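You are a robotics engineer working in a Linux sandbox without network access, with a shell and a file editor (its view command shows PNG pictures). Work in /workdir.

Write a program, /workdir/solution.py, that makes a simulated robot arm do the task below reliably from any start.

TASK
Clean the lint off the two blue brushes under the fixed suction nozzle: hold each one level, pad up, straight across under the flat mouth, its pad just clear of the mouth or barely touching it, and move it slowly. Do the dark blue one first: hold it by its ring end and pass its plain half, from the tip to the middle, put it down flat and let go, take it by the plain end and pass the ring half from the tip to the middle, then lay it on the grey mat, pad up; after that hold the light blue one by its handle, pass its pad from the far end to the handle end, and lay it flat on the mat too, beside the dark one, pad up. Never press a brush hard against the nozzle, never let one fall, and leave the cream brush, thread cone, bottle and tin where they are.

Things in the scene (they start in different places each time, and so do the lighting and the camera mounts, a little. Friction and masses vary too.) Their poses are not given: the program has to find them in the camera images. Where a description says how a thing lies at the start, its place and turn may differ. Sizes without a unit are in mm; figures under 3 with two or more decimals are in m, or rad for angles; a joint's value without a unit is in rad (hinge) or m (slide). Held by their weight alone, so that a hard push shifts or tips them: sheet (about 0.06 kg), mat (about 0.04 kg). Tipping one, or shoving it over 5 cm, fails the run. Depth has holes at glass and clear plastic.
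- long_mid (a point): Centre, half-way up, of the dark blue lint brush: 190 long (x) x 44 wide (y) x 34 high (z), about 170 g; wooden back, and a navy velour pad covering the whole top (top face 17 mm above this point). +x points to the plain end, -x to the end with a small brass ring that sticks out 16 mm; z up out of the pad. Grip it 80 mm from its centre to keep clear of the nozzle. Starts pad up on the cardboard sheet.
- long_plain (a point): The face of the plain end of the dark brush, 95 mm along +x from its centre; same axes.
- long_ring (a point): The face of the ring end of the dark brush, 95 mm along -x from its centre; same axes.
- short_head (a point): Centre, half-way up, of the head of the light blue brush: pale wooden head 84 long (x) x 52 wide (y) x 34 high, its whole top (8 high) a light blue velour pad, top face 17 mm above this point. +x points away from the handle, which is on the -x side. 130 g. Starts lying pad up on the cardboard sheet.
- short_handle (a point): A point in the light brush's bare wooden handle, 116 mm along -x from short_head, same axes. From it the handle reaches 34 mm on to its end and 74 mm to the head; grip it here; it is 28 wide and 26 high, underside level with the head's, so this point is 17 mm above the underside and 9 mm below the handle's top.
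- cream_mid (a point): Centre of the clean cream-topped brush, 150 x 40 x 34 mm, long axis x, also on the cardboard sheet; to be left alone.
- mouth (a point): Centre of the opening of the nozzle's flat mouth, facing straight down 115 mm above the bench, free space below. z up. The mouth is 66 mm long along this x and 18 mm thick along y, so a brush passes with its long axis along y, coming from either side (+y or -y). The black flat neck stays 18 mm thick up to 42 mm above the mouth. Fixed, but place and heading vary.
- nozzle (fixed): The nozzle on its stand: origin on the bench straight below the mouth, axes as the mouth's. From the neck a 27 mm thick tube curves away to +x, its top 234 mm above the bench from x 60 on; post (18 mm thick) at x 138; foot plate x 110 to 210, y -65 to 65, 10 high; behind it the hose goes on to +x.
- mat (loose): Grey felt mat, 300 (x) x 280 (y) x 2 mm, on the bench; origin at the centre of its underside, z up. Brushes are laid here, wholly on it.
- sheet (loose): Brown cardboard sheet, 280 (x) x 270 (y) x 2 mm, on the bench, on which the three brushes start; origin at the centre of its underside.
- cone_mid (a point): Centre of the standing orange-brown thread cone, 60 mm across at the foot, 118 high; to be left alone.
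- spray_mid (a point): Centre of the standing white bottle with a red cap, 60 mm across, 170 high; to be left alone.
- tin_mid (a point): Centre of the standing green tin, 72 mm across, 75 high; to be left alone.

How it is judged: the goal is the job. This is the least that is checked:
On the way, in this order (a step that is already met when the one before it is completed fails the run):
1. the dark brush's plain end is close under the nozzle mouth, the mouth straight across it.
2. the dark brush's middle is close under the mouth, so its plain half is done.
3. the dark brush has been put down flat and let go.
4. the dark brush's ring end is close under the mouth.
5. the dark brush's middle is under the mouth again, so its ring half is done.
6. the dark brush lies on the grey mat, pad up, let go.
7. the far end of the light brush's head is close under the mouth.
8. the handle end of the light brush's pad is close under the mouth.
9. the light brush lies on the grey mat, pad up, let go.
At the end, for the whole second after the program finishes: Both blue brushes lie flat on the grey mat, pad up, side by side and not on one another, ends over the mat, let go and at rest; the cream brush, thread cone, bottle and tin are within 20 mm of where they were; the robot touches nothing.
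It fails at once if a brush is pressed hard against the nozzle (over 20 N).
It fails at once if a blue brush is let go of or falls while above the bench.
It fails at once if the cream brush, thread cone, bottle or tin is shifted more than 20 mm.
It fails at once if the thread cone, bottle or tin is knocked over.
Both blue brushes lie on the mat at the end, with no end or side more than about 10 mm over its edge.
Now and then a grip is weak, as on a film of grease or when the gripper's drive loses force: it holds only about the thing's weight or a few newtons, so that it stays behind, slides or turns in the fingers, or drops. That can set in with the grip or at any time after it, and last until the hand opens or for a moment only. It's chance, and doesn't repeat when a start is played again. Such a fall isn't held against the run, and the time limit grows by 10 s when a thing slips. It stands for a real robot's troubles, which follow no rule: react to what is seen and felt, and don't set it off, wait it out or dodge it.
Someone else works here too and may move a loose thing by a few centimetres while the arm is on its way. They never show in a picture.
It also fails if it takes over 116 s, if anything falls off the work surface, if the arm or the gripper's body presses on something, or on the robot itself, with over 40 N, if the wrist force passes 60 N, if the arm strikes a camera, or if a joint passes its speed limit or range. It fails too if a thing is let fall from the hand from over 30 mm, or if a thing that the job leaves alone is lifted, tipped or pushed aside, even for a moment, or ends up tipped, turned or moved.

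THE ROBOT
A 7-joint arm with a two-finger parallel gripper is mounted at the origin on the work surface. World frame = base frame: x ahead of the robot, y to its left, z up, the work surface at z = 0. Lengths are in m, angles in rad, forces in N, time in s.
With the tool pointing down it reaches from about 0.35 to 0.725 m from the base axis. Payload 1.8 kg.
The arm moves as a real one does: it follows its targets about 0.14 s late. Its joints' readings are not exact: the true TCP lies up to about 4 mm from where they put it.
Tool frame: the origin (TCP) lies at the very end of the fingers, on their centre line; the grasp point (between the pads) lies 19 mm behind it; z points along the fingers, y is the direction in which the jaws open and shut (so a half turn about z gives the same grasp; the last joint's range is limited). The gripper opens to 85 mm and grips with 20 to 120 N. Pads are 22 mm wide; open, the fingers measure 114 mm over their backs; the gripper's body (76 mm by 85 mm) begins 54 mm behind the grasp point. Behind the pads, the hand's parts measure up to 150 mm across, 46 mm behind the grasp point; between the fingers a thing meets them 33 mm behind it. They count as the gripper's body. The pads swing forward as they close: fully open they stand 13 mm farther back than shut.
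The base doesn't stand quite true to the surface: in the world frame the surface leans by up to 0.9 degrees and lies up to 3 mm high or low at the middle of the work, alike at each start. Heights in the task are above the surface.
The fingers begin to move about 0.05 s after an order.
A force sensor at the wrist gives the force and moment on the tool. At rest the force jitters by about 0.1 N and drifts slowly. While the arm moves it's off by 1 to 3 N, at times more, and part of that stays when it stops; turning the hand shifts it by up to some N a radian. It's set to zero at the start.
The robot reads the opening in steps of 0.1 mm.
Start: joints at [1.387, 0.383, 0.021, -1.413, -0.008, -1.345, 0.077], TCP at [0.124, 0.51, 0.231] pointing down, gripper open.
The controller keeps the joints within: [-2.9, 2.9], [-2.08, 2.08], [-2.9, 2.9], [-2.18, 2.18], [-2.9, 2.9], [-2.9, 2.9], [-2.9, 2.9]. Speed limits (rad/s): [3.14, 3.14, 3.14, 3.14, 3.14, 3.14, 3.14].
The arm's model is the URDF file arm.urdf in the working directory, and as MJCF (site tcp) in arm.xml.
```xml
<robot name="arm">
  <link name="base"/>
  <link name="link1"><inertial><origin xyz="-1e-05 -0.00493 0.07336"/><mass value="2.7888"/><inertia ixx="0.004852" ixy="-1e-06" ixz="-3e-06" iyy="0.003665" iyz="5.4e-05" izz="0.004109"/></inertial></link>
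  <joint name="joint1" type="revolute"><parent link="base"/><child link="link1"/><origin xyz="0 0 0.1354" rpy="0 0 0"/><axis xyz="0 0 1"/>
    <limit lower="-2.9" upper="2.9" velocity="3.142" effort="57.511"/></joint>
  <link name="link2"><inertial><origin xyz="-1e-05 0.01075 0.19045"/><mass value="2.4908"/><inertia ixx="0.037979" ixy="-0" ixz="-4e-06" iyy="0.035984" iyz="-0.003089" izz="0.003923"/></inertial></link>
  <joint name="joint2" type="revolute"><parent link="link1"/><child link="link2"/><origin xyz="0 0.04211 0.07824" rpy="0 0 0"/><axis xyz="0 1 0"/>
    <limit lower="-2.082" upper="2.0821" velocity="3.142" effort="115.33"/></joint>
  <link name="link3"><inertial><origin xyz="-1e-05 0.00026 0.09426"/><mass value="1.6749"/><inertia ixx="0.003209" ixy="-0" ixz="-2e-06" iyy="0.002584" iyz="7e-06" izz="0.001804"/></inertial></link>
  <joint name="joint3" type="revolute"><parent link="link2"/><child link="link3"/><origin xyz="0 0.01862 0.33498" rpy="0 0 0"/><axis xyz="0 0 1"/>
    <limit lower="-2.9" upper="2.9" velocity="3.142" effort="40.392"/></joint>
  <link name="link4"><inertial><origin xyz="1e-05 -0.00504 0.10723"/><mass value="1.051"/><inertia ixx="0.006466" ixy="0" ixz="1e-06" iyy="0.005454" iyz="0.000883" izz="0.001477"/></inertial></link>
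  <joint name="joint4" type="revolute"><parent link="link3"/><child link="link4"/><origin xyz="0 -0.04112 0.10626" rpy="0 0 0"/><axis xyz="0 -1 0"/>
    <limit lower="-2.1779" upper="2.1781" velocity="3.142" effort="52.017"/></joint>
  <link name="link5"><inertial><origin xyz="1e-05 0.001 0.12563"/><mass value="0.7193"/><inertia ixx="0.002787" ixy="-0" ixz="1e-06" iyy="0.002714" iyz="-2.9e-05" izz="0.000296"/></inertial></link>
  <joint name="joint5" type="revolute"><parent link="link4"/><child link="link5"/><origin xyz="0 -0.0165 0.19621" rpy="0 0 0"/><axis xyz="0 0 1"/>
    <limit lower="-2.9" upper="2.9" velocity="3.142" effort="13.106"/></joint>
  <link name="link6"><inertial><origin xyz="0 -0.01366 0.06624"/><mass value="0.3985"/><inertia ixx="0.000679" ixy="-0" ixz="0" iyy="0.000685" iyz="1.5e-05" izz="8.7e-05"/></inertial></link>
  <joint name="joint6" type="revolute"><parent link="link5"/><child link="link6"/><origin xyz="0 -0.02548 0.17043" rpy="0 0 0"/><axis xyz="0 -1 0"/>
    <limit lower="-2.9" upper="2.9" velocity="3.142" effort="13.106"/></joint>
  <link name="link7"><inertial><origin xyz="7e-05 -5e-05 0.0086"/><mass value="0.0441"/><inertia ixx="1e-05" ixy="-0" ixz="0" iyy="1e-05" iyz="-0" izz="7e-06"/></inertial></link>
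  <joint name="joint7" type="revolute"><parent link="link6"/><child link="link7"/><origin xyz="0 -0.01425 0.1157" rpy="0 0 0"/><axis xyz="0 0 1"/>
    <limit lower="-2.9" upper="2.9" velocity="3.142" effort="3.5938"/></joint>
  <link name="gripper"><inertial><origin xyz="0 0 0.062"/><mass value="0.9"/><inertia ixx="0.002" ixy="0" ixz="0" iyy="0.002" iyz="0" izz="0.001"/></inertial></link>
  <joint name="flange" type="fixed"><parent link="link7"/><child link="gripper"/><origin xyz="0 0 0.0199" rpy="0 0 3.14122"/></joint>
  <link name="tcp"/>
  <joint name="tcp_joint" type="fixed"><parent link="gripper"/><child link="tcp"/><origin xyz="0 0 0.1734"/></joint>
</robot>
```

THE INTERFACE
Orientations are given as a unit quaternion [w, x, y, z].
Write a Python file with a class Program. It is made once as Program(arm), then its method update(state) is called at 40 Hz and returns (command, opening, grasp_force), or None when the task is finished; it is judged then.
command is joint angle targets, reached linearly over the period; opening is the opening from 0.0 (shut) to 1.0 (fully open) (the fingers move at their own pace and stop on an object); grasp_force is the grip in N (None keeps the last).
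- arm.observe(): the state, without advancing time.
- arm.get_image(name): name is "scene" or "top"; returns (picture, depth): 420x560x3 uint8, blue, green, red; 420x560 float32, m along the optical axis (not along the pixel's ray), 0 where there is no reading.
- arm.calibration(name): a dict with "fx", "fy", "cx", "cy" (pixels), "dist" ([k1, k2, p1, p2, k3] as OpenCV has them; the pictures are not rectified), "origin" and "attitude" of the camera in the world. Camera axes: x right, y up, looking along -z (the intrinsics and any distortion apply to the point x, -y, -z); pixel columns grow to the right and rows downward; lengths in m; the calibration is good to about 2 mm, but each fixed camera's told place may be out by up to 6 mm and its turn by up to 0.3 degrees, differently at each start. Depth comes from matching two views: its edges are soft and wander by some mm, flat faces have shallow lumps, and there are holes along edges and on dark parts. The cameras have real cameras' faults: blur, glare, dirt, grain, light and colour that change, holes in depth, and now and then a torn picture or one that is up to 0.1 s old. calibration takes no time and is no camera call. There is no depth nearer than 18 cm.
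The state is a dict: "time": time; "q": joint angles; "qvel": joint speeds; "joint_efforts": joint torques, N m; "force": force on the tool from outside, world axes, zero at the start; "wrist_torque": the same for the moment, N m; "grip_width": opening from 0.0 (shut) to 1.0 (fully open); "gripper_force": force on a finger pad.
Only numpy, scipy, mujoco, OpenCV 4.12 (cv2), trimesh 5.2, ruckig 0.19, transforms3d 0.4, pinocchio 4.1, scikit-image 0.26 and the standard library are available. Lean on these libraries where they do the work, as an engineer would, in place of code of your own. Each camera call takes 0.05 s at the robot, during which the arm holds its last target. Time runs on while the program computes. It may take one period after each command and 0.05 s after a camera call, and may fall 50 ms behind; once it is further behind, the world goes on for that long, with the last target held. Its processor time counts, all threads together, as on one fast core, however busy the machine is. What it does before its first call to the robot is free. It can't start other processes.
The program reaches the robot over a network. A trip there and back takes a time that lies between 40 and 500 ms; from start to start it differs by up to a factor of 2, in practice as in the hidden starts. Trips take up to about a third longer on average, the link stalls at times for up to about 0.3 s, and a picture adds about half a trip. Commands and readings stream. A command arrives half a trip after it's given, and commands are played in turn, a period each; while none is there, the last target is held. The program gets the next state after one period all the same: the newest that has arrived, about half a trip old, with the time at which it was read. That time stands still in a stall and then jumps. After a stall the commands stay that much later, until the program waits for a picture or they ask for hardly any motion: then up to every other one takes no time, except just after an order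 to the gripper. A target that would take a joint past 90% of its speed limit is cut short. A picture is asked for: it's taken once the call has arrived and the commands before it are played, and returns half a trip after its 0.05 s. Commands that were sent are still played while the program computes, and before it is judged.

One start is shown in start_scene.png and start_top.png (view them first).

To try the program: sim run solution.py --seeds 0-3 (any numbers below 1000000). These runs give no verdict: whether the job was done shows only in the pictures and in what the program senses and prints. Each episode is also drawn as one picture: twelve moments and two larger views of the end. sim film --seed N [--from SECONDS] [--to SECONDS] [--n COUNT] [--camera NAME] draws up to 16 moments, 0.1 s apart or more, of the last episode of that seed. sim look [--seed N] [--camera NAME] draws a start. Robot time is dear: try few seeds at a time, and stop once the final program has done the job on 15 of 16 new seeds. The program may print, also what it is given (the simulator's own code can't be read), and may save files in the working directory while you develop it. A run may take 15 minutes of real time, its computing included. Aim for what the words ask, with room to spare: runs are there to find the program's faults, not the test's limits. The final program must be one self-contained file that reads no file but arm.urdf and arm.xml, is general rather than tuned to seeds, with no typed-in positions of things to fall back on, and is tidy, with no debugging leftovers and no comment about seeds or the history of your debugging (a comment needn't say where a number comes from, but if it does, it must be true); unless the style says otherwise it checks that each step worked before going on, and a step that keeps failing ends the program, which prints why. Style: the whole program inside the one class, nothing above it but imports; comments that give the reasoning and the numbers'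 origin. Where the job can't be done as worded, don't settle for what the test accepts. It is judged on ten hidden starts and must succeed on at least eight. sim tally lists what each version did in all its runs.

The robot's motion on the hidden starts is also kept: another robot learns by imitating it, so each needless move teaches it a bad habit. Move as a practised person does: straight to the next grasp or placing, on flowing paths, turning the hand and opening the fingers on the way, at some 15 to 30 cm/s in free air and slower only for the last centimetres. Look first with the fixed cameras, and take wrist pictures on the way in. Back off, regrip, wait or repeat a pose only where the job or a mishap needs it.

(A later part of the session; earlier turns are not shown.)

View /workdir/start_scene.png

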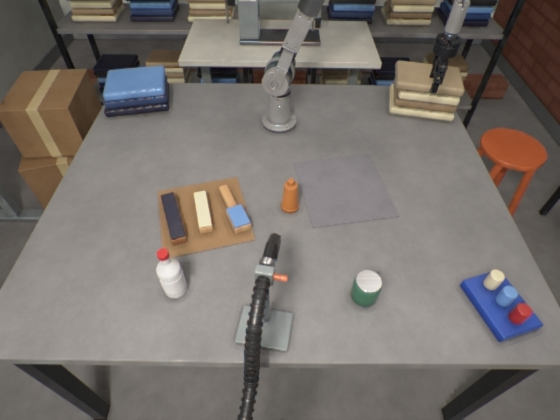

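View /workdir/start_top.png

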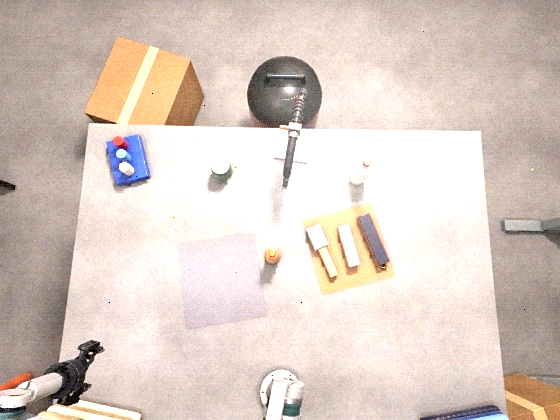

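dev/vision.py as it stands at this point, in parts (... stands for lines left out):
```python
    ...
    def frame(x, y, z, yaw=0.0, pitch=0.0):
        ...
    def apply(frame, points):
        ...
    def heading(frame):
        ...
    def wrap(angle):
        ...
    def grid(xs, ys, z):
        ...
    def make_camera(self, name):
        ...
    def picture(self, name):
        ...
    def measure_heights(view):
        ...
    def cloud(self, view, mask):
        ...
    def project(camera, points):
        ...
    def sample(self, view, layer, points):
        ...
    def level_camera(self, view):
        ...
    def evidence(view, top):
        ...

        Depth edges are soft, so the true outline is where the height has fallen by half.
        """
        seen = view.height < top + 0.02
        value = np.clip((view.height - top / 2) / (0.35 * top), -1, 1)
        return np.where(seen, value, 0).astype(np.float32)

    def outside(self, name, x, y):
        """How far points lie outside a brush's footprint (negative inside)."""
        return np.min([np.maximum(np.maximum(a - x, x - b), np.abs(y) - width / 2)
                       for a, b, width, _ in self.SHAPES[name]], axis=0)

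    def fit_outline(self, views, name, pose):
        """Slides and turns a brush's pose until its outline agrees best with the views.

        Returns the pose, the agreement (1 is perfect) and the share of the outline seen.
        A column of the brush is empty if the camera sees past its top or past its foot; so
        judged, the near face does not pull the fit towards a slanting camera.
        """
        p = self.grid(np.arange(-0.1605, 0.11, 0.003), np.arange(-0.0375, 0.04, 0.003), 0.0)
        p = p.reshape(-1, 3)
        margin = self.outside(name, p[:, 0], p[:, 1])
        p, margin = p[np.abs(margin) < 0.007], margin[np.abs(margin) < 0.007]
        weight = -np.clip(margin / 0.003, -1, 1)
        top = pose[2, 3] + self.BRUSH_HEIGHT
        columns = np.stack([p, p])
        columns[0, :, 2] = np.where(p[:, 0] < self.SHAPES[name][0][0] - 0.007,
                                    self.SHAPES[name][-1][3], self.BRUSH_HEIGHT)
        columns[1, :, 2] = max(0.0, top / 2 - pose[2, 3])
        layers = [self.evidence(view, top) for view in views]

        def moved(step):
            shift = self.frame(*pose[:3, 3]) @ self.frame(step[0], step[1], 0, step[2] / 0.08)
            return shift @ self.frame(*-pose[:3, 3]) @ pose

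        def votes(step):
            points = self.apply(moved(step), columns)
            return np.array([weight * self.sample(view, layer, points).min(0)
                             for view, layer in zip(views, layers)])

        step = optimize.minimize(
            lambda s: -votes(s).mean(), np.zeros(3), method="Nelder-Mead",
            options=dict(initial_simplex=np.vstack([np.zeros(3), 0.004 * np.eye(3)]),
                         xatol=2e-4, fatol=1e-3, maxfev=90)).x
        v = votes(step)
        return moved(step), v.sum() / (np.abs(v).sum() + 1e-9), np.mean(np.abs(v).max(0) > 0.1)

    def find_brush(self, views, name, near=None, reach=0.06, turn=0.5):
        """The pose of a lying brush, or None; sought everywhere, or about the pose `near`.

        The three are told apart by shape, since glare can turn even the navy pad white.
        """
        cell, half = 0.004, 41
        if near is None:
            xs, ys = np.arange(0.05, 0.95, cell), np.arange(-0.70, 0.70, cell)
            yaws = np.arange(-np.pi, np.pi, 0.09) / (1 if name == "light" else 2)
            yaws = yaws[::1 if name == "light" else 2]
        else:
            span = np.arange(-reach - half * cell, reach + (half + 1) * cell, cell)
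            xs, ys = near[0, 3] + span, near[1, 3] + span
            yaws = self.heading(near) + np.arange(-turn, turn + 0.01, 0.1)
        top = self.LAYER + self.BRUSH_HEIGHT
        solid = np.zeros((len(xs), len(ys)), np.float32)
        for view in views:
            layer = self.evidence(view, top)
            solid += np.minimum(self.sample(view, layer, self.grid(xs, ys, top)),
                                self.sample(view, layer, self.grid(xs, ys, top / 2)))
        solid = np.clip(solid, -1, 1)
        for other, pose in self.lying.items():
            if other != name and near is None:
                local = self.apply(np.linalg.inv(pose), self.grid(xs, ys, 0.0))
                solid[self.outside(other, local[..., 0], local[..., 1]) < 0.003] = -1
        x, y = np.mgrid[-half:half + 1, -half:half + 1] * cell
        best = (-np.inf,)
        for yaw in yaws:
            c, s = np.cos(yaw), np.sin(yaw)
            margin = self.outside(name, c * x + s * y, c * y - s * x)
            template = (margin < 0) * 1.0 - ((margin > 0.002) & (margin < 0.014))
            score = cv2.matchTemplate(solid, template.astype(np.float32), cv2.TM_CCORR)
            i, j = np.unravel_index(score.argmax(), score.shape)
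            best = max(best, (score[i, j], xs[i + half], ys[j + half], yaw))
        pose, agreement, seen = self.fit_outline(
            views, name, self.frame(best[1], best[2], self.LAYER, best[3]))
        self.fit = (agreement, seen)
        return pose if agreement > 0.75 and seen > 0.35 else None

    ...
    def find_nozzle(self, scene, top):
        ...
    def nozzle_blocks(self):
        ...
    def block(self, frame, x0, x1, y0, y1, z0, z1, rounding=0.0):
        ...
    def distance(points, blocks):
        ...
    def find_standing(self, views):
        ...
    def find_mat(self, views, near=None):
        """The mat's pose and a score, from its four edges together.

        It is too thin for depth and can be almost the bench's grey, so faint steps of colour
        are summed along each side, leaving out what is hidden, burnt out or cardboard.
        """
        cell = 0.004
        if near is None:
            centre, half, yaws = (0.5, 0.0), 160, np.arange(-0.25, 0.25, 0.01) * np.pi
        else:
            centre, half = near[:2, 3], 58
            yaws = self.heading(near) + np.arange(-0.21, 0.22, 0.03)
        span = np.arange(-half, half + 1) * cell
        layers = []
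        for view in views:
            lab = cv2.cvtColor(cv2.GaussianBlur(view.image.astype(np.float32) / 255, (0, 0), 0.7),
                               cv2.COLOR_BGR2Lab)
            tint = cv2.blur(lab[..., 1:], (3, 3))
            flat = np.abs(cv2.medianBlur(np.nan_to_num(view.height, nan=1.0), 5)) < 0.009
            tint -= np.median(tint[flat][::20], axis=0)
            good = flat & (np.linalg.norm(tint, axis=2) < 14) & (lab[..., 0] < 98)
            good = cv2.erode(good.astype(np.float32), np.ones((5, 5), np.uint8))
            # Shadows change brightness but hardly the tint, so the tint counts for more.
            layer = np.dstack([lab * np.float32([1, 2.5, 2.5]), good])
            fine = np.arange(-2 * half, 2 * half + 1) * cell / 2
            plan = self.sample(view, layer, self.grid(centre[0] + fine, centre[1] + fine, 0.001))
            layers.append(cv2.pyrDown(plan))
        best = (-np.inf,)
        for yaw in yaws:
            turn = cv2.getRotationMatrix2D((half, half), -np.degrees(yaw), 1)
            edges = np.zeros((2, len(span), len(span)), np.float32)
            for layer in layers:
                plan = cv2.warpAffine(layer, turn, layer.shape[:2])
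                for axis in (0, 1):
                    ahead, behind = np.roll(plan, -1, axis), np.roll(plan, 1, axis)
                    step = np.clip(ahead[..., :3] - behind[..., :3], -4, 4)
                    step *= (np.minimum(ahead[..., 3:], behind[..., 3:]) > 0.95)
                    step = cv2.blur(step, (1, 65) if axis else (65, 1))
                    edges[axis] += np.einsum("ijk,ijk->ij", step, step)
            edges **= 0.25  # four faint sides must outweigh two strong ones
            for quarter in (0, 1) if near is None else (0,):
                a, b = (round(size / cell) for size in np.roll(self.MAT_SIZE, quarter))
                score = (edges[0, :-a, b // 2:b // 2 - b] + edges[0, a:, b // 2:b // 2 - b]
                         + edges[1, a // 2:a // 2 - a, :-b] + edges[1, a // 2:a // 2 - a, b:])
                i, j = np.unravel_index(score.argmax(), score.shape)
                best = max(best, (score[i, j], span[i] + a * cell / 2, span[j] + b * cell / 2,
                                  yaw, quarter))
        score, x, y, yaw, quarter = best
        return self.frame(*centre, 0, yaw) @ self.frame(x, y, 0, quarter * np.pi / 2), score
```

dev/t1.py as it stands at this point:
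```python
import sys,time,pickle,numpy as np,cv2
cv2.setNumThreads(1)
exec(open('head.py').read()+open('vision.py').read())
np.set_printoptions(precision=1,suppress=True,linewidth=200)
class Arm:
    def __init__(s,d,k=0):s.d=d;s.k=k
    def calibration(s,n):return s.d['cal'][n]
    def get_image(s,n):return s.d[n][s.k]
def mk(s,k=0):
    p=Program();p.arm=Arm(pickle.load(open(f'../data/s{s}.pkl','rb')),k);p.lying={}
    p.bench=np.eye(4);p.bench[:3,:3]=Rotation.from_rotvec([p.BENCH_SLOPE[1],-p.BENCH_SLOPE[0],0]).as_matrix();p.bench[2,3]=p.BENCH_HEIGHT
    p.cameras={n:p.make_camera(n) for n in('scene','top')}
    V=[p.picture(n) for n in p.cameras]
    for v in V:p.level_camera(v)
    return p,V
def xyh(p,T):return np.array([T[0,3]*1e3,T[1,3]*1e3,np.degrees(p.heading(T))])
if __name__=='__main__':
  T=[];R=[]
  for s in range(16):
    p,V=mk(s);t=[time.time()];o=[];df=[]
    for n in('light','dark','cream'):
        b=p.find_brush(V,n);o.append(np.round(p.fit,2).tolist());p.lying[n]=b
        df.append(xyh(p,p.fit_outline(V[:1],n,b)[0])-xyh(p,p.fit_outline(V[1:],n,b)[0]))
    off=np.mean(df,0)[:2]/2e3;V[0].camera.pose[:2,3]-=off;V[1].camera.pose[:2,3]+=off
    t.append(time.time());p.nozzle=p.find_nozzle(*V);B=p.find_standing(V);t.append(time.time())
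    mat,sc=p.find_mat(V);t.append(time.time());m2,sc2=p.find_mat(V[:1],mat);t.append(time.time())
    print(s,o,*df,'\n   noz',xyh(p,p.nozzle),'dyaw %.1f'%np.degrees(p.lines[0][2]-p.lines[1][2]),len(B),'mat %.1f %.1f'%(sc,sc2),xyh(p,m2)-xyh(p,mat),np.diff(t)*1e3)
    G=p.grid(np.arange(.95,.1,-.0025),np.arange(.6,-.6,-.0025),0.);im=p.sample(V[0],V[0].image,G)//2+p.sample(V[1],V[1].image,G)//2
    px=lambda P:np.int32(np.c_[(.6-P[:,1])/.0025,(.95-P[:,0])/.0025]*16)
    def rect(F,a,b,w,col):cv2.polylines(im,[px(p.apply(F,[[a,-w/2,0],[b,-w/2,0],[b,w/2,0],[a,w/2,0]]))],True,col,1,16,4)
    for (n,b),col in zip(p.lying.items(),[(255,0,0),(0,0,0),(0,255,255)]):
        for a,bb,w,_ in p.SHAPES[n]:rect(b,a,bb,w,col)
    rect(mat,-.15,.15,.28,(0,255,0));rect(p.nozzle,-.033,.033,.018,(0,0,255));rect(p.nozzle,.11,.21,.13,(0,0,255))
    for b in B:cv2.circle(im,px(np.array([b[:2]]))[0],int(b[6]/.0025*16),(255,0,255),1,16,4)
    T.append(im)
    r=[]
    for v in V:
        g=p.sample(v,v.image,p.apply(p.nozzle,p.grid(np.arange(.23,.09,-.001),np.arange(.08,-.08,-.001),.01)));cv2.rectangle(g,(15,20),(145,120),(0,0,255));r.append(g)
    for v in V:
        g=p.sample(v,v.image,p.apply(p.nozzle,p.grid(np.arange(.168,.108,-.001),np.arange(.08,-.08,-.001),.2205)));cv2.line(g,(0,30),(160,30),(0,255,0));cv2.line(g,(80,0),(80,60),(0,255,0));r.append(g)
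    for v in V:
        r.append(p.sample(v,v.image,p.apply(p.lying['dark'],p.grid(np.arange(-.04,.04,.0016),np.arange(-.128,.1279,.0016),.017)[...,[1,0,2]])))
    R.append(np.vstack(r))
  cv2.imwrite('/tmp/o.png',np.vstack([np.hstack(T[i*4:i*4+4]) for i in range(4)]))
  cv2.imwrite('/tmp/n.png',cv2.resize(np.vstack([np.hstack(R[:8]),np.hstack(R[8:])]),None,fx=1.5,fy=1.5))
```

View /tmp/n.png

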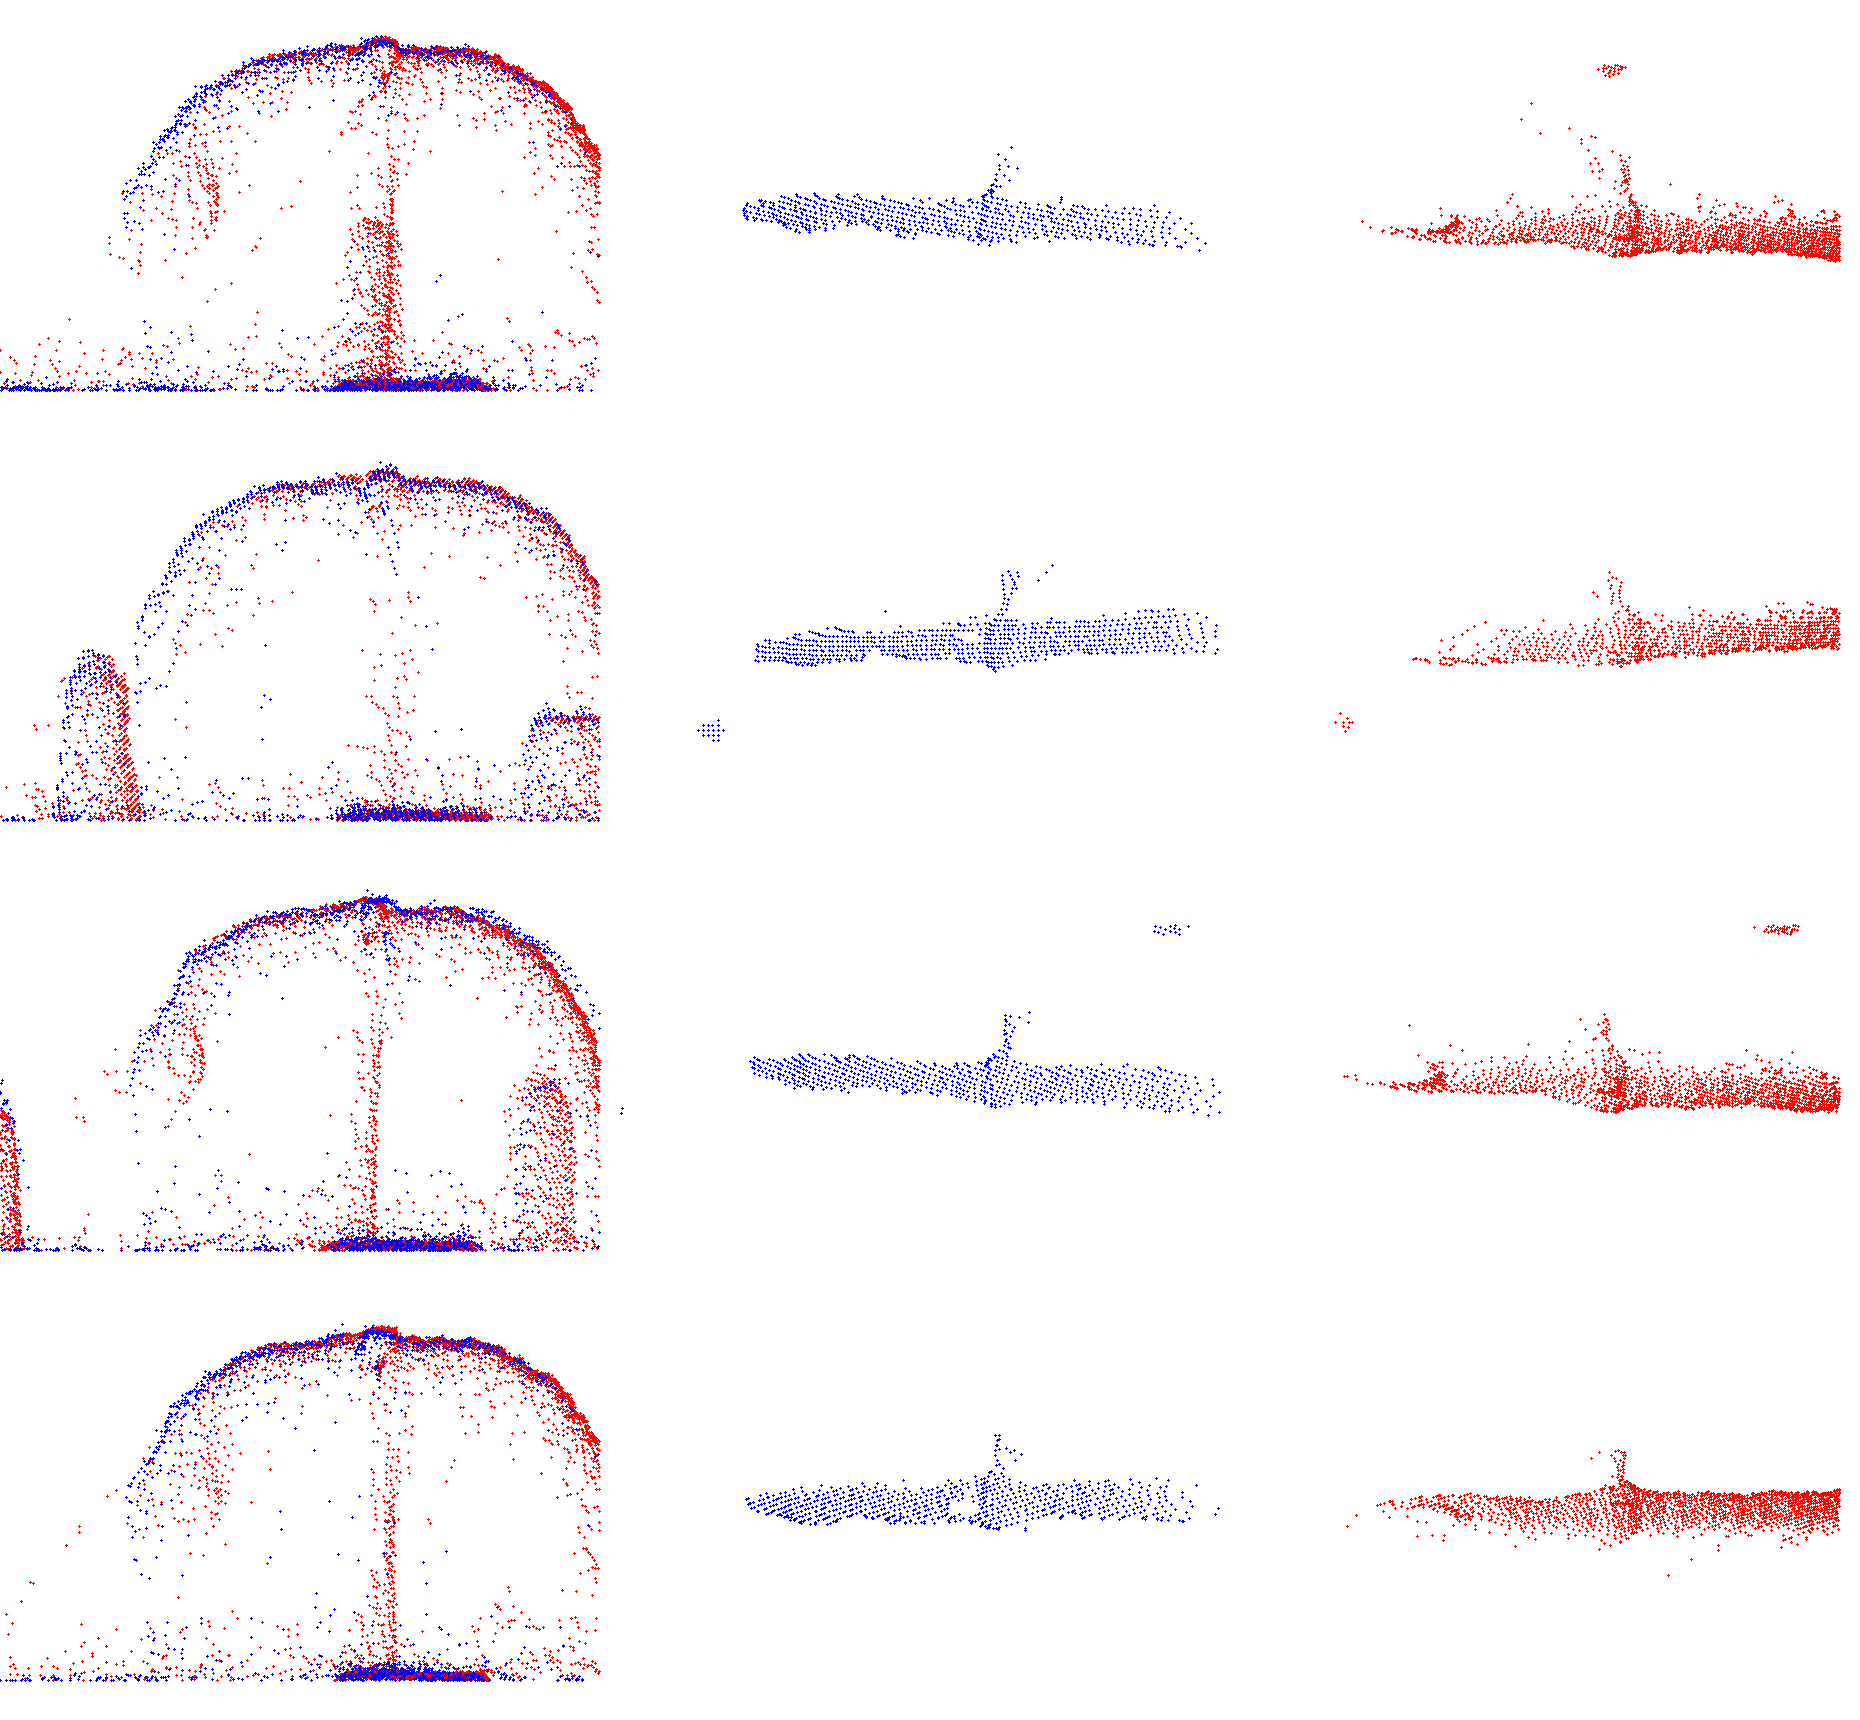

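```bash
cd /workdir/dev; python - <<'E'
s=open('vision.py').read()
old=s[s.index("        top = self.LAYER + self.BRUSH_HEIGHT\n        solid = np.zeros"):s.index("        for other, pose in self.lying")]
s=s.replace(old,"        solid = np.clip(sum(self.solid_map(view, xs, ys) for view in views), -1, 1)\n")
s=s.replace('''    def outside(self, name''','''    def solid_map(self, view, xs, ys):
        """A plan of the evidence for things as high as a lying brush.

        A column is empty if the camera sees past its top or past its lower part; so judged,
        a thing's near face does not stretch it towards a slanting camera.
        """
        top = self.LAYER + self.BRUSH_HEIGHT
        layer = self.evidence(view, top)
        return np.minimum(self.sample(view, layer, self.grid(xs, ys, top)),
                          self.sample(view, layer, self.grid(xs, ys, top / 2)))

    def align_cameras(self, scene, top):
        """Shifts both cameras half-way to where their plans of the brushes agree."""
        cell, slack = 0.002, 12
        xs, ys = np.arange(0.2, 0.8, cell), np.arange(-0.55, 0.55, cell)
        a, b = (np.maximum(self.solid_map(view, xs, ys), 0) for view in (scene, top))
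        match = cv2.matchTemplate(a, b[slack:-slack, slack:-slack], cv2.TM_CCORR)
        peak = ndimage.center_of_mass(np.maximum(match - 0.96 * match.max(), 0))
        shift = (np.array(peak) - slack) * cell / 2
        scene.camera.pose[:2, 3] -= shift
        top.camera.pose[:2, 3] += shift

    def outside(self, name''')
s=s.replace('''        A column of the brush is empty if the camera sees past its top or past its foot; so
        judged, the near face does not pull the fit towards a slanting camera.
''','''        Columns are judged as in solid_map.
''')
s=s.replace('''            yaws = np.arange(-np.pi, np.pi, 0.09) / (1 if name == "light" else 2)
            yaws = yaws[::1 if name == "light" else 2]
''','''            yaws = np.arange(0, 2 * np.pi if name == "light" else np.pi, 0.12) - np.pi / 2
''')
s=s.replace('(0.5, 0.0), 160, np.arange(-0.25, 0.25, 0.01) * np.pi','(0.5, 0.0), 150, np.arange(-0.25, 0.25, 1 / 60) * np.pi')
open('vision.py','w').write(s)
s=open('t1.py').read()
s=s.replace("    return p,V","    p.align_cameras(*V)\n    return p,V").replace("    off=np.mean","    #off=np.mean")
open('t1.py','w').write(s)
E
OMP_NUM_THREADS=1 python t1.py
```

View /tmp/o.png

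View /tmp/n.png

```text
0 [[0.96, 0.87], [0.96, 0.91], [0.93, 0.9]] [ 0.9 -1.5 -0.3] [2.8 0.4 2.5] [ 3.3 -1.9 -3.4] 
   noz [492.8 -29.1  -4. ] dyaw -0.6 5 mat 11.4 8.6 [2.  0.3 1.7] [292.7  32.6 717.4  37.2]
1 [[0.94, 0.88], [0.96, 0.89], [0.97, 0.85]] [2.5 1.7 1.4] [ 1.7 -0.1  0. ] [-1.4 -1.5  0.5] 
   noz [631.2  97.2   7.6] dyaw 1.2 5 mat 7.4 7.5 [-2.   0.1  0. ] [261.9  37.2 590.5  38.1]
2 [[0.95, 0.88], [0.96, 0.88], [0.98, 0.85]] [2.4 0.6 2. ] [ 2.7 -1.8  0.2] [ 0.9  1.  -0.9] 
   noz [537.8 -78.3  13.8] dyaw -0.4 5 mat 10.6 8.3 [-1.9  0.5  1.7] [274.1  34.4 592.   39.6]
3 [[0.93, 0.87], [0.97, 0.86], [0.93, 0.92]] [ 4.2 -0.4 -1.2] [ 4.2  0.4 -0.9] [0.5 0.3 3.9] 
   noz [487.8  72.7   3.2] dyaw 1.0 5 mat 9.1 7.6 [-2.   0.4  1.7] [254.1  31.5 575.1  37.6]
4 [[0.91, 0.9], [0.94, 0.91], [0.93, 0.88]] [1.8 2.  2.7] [ 4.1 -2.3 -0.7] [ 4.8 -0.8  2. ] 
   noz [567.1 -56.1  -0.6] dyaw -0.2 5 mat 9.3 6.4 [ 2.  -0.4  1.7] [249.8  34.9 543.9  36.5]
5 [[0.93, 0.9], [0.95, 0.9], [0.95, 0.88]] [1.1 0.7 0.3] [ 1.6 -1.9 -0. ] [ 0.1  0.7 -1.2] 
   noz [541.3   5.2  12.4] dyaw 1.8 5 mat 6.3 6.3 [-1.9  0.5  0. ] [209.5  25.7 529.4  41.8]
6 [[0.94, 0.88], [0.91, 0.94], [0.94, 0.87]] [3.1 0.1 0.5] [ 4.8 -3.9  0.8] [ 4.2 -2.7 -1.3] 
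   noz [561.9 -16.8   1.4] dyaw -0.8 5 mat 10.8 9.6 [ 2.  -0.1  1.7] [248.4  30.3 512.   34.3]
7 [[0.89, 0.93], [0.96, 0.86], [0.93, 0.92]] [ 2.5  0.9 -1. ] [ 2.4 -1.2 -0.9] [ 5.1 -0.2 -2. ] 
   noz [556.6  -1.9   0.3] dyaw 1.1 5 mat 9.9 7.1 [ 6.6 -2.8  1.7] [225.1  37.8 505.4  34.7]
8 [[0.95, 0.86], [0.98, 0.84], [0.94, 0.88]] [ 2.8 -1.2 -0.8] [-1.  -0.1 -0.8] [5.3 1.6 0.6] 
   noz [574.9  -7.5 -10.7] dyaw -0.4 5 mat 10.8 9.5 [ 2.  -0.2 -1.7] [272.4  40.6 628.9  49.9]
9 [[0.93, 0.88], [0.97, 0.86], [0.95, 0.89]] [ 4.1 -0.3 -0.6] [ 1.3 -0.1 -1.1] [4.4 0.6 1.2] 
   noz [536.4  53.   13.2] dyaw 1.1 5 mat 5.3 5.4 [ 92. -82.   0.] [242.1  31.6 557.   37.6]
10 [[0.94, 0.88], [0.9, 0.91], [0.98, 0.84]] [1.5 1.4 1.4] [1.4 1.7 1.2] [-1.5 -1.5  0.1] 
   noz [552.9  61.4  -6.2] dyaw 0.0 5 mat 11.4 9.4 [-2.  -0.4 -1.7] [245.7  28.4 524.8  48.9]
11 [[0.9, 0.9], [0.96, 0.89], [0.97, 0.85]] [3.6 0.6 1.5] [ 2.   0.5 -1.1] [-1.2 -0.2 -0.2] 
   noz [459.2  78.9   3.3] dyaw 1.1 5 mat 9.6 9.6 [-2.   0.4  0. ] [277.   28.3 617.3  37.8]
12 [[0.9, 0.89], [0.95, 0.91], [0.93, 0.89]] [1.9 1.  0.4] [ 2.3 -1.   0.6] [-0.5  0.8  0.3] 
   noz [551.  -43.6  14.3] dyaw -0.2 5 mat 11.2 9.0 [ 2.  -0.4  0. ] [298.9  28.  526.8  34.5]
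13 [[0.94, 0.89], [0.97, 0.86], [0.93, 0.89]] [3.7 2.7 0.7] [ 0.6  0.7 -0.7] [ 5.2 -1.1  1.7] 
   noz [549.9  10.6  15.9] dyaw 1.0 5 mat 10.8 10.2 [-1.9  0.5  0. ] [204.1  27.7 486.1  33.4]
14 [[0.95, 0.87], [0.95, 0.87], [0.97, 0.85]] [-1.2 -1.1 -1. ] [ 0.9 -0.2 -1.9] [ 1.   1.2 -1.6] 
   noz [669.6 -13.1 -15.4] dyaw -0.9 5 mat 9.7 9.0 [ 1.5  4.2 -1.7] [216.6  29.6 495.8  33.7]
15 [[0.92, 0.9], [0.97, 0.9], [0.95, 0.9]] [ 3.4 -0.9  0.8] [ 1.5 -2.2 -0.3] [3.3 1.9 0.5] 
   noz [683.3  41.7  10. ] dyaw -0.4 5 mat 11.0 9.7 [-2.   0.1  1.7] [214.2  27.4 492.8  34.5]
```

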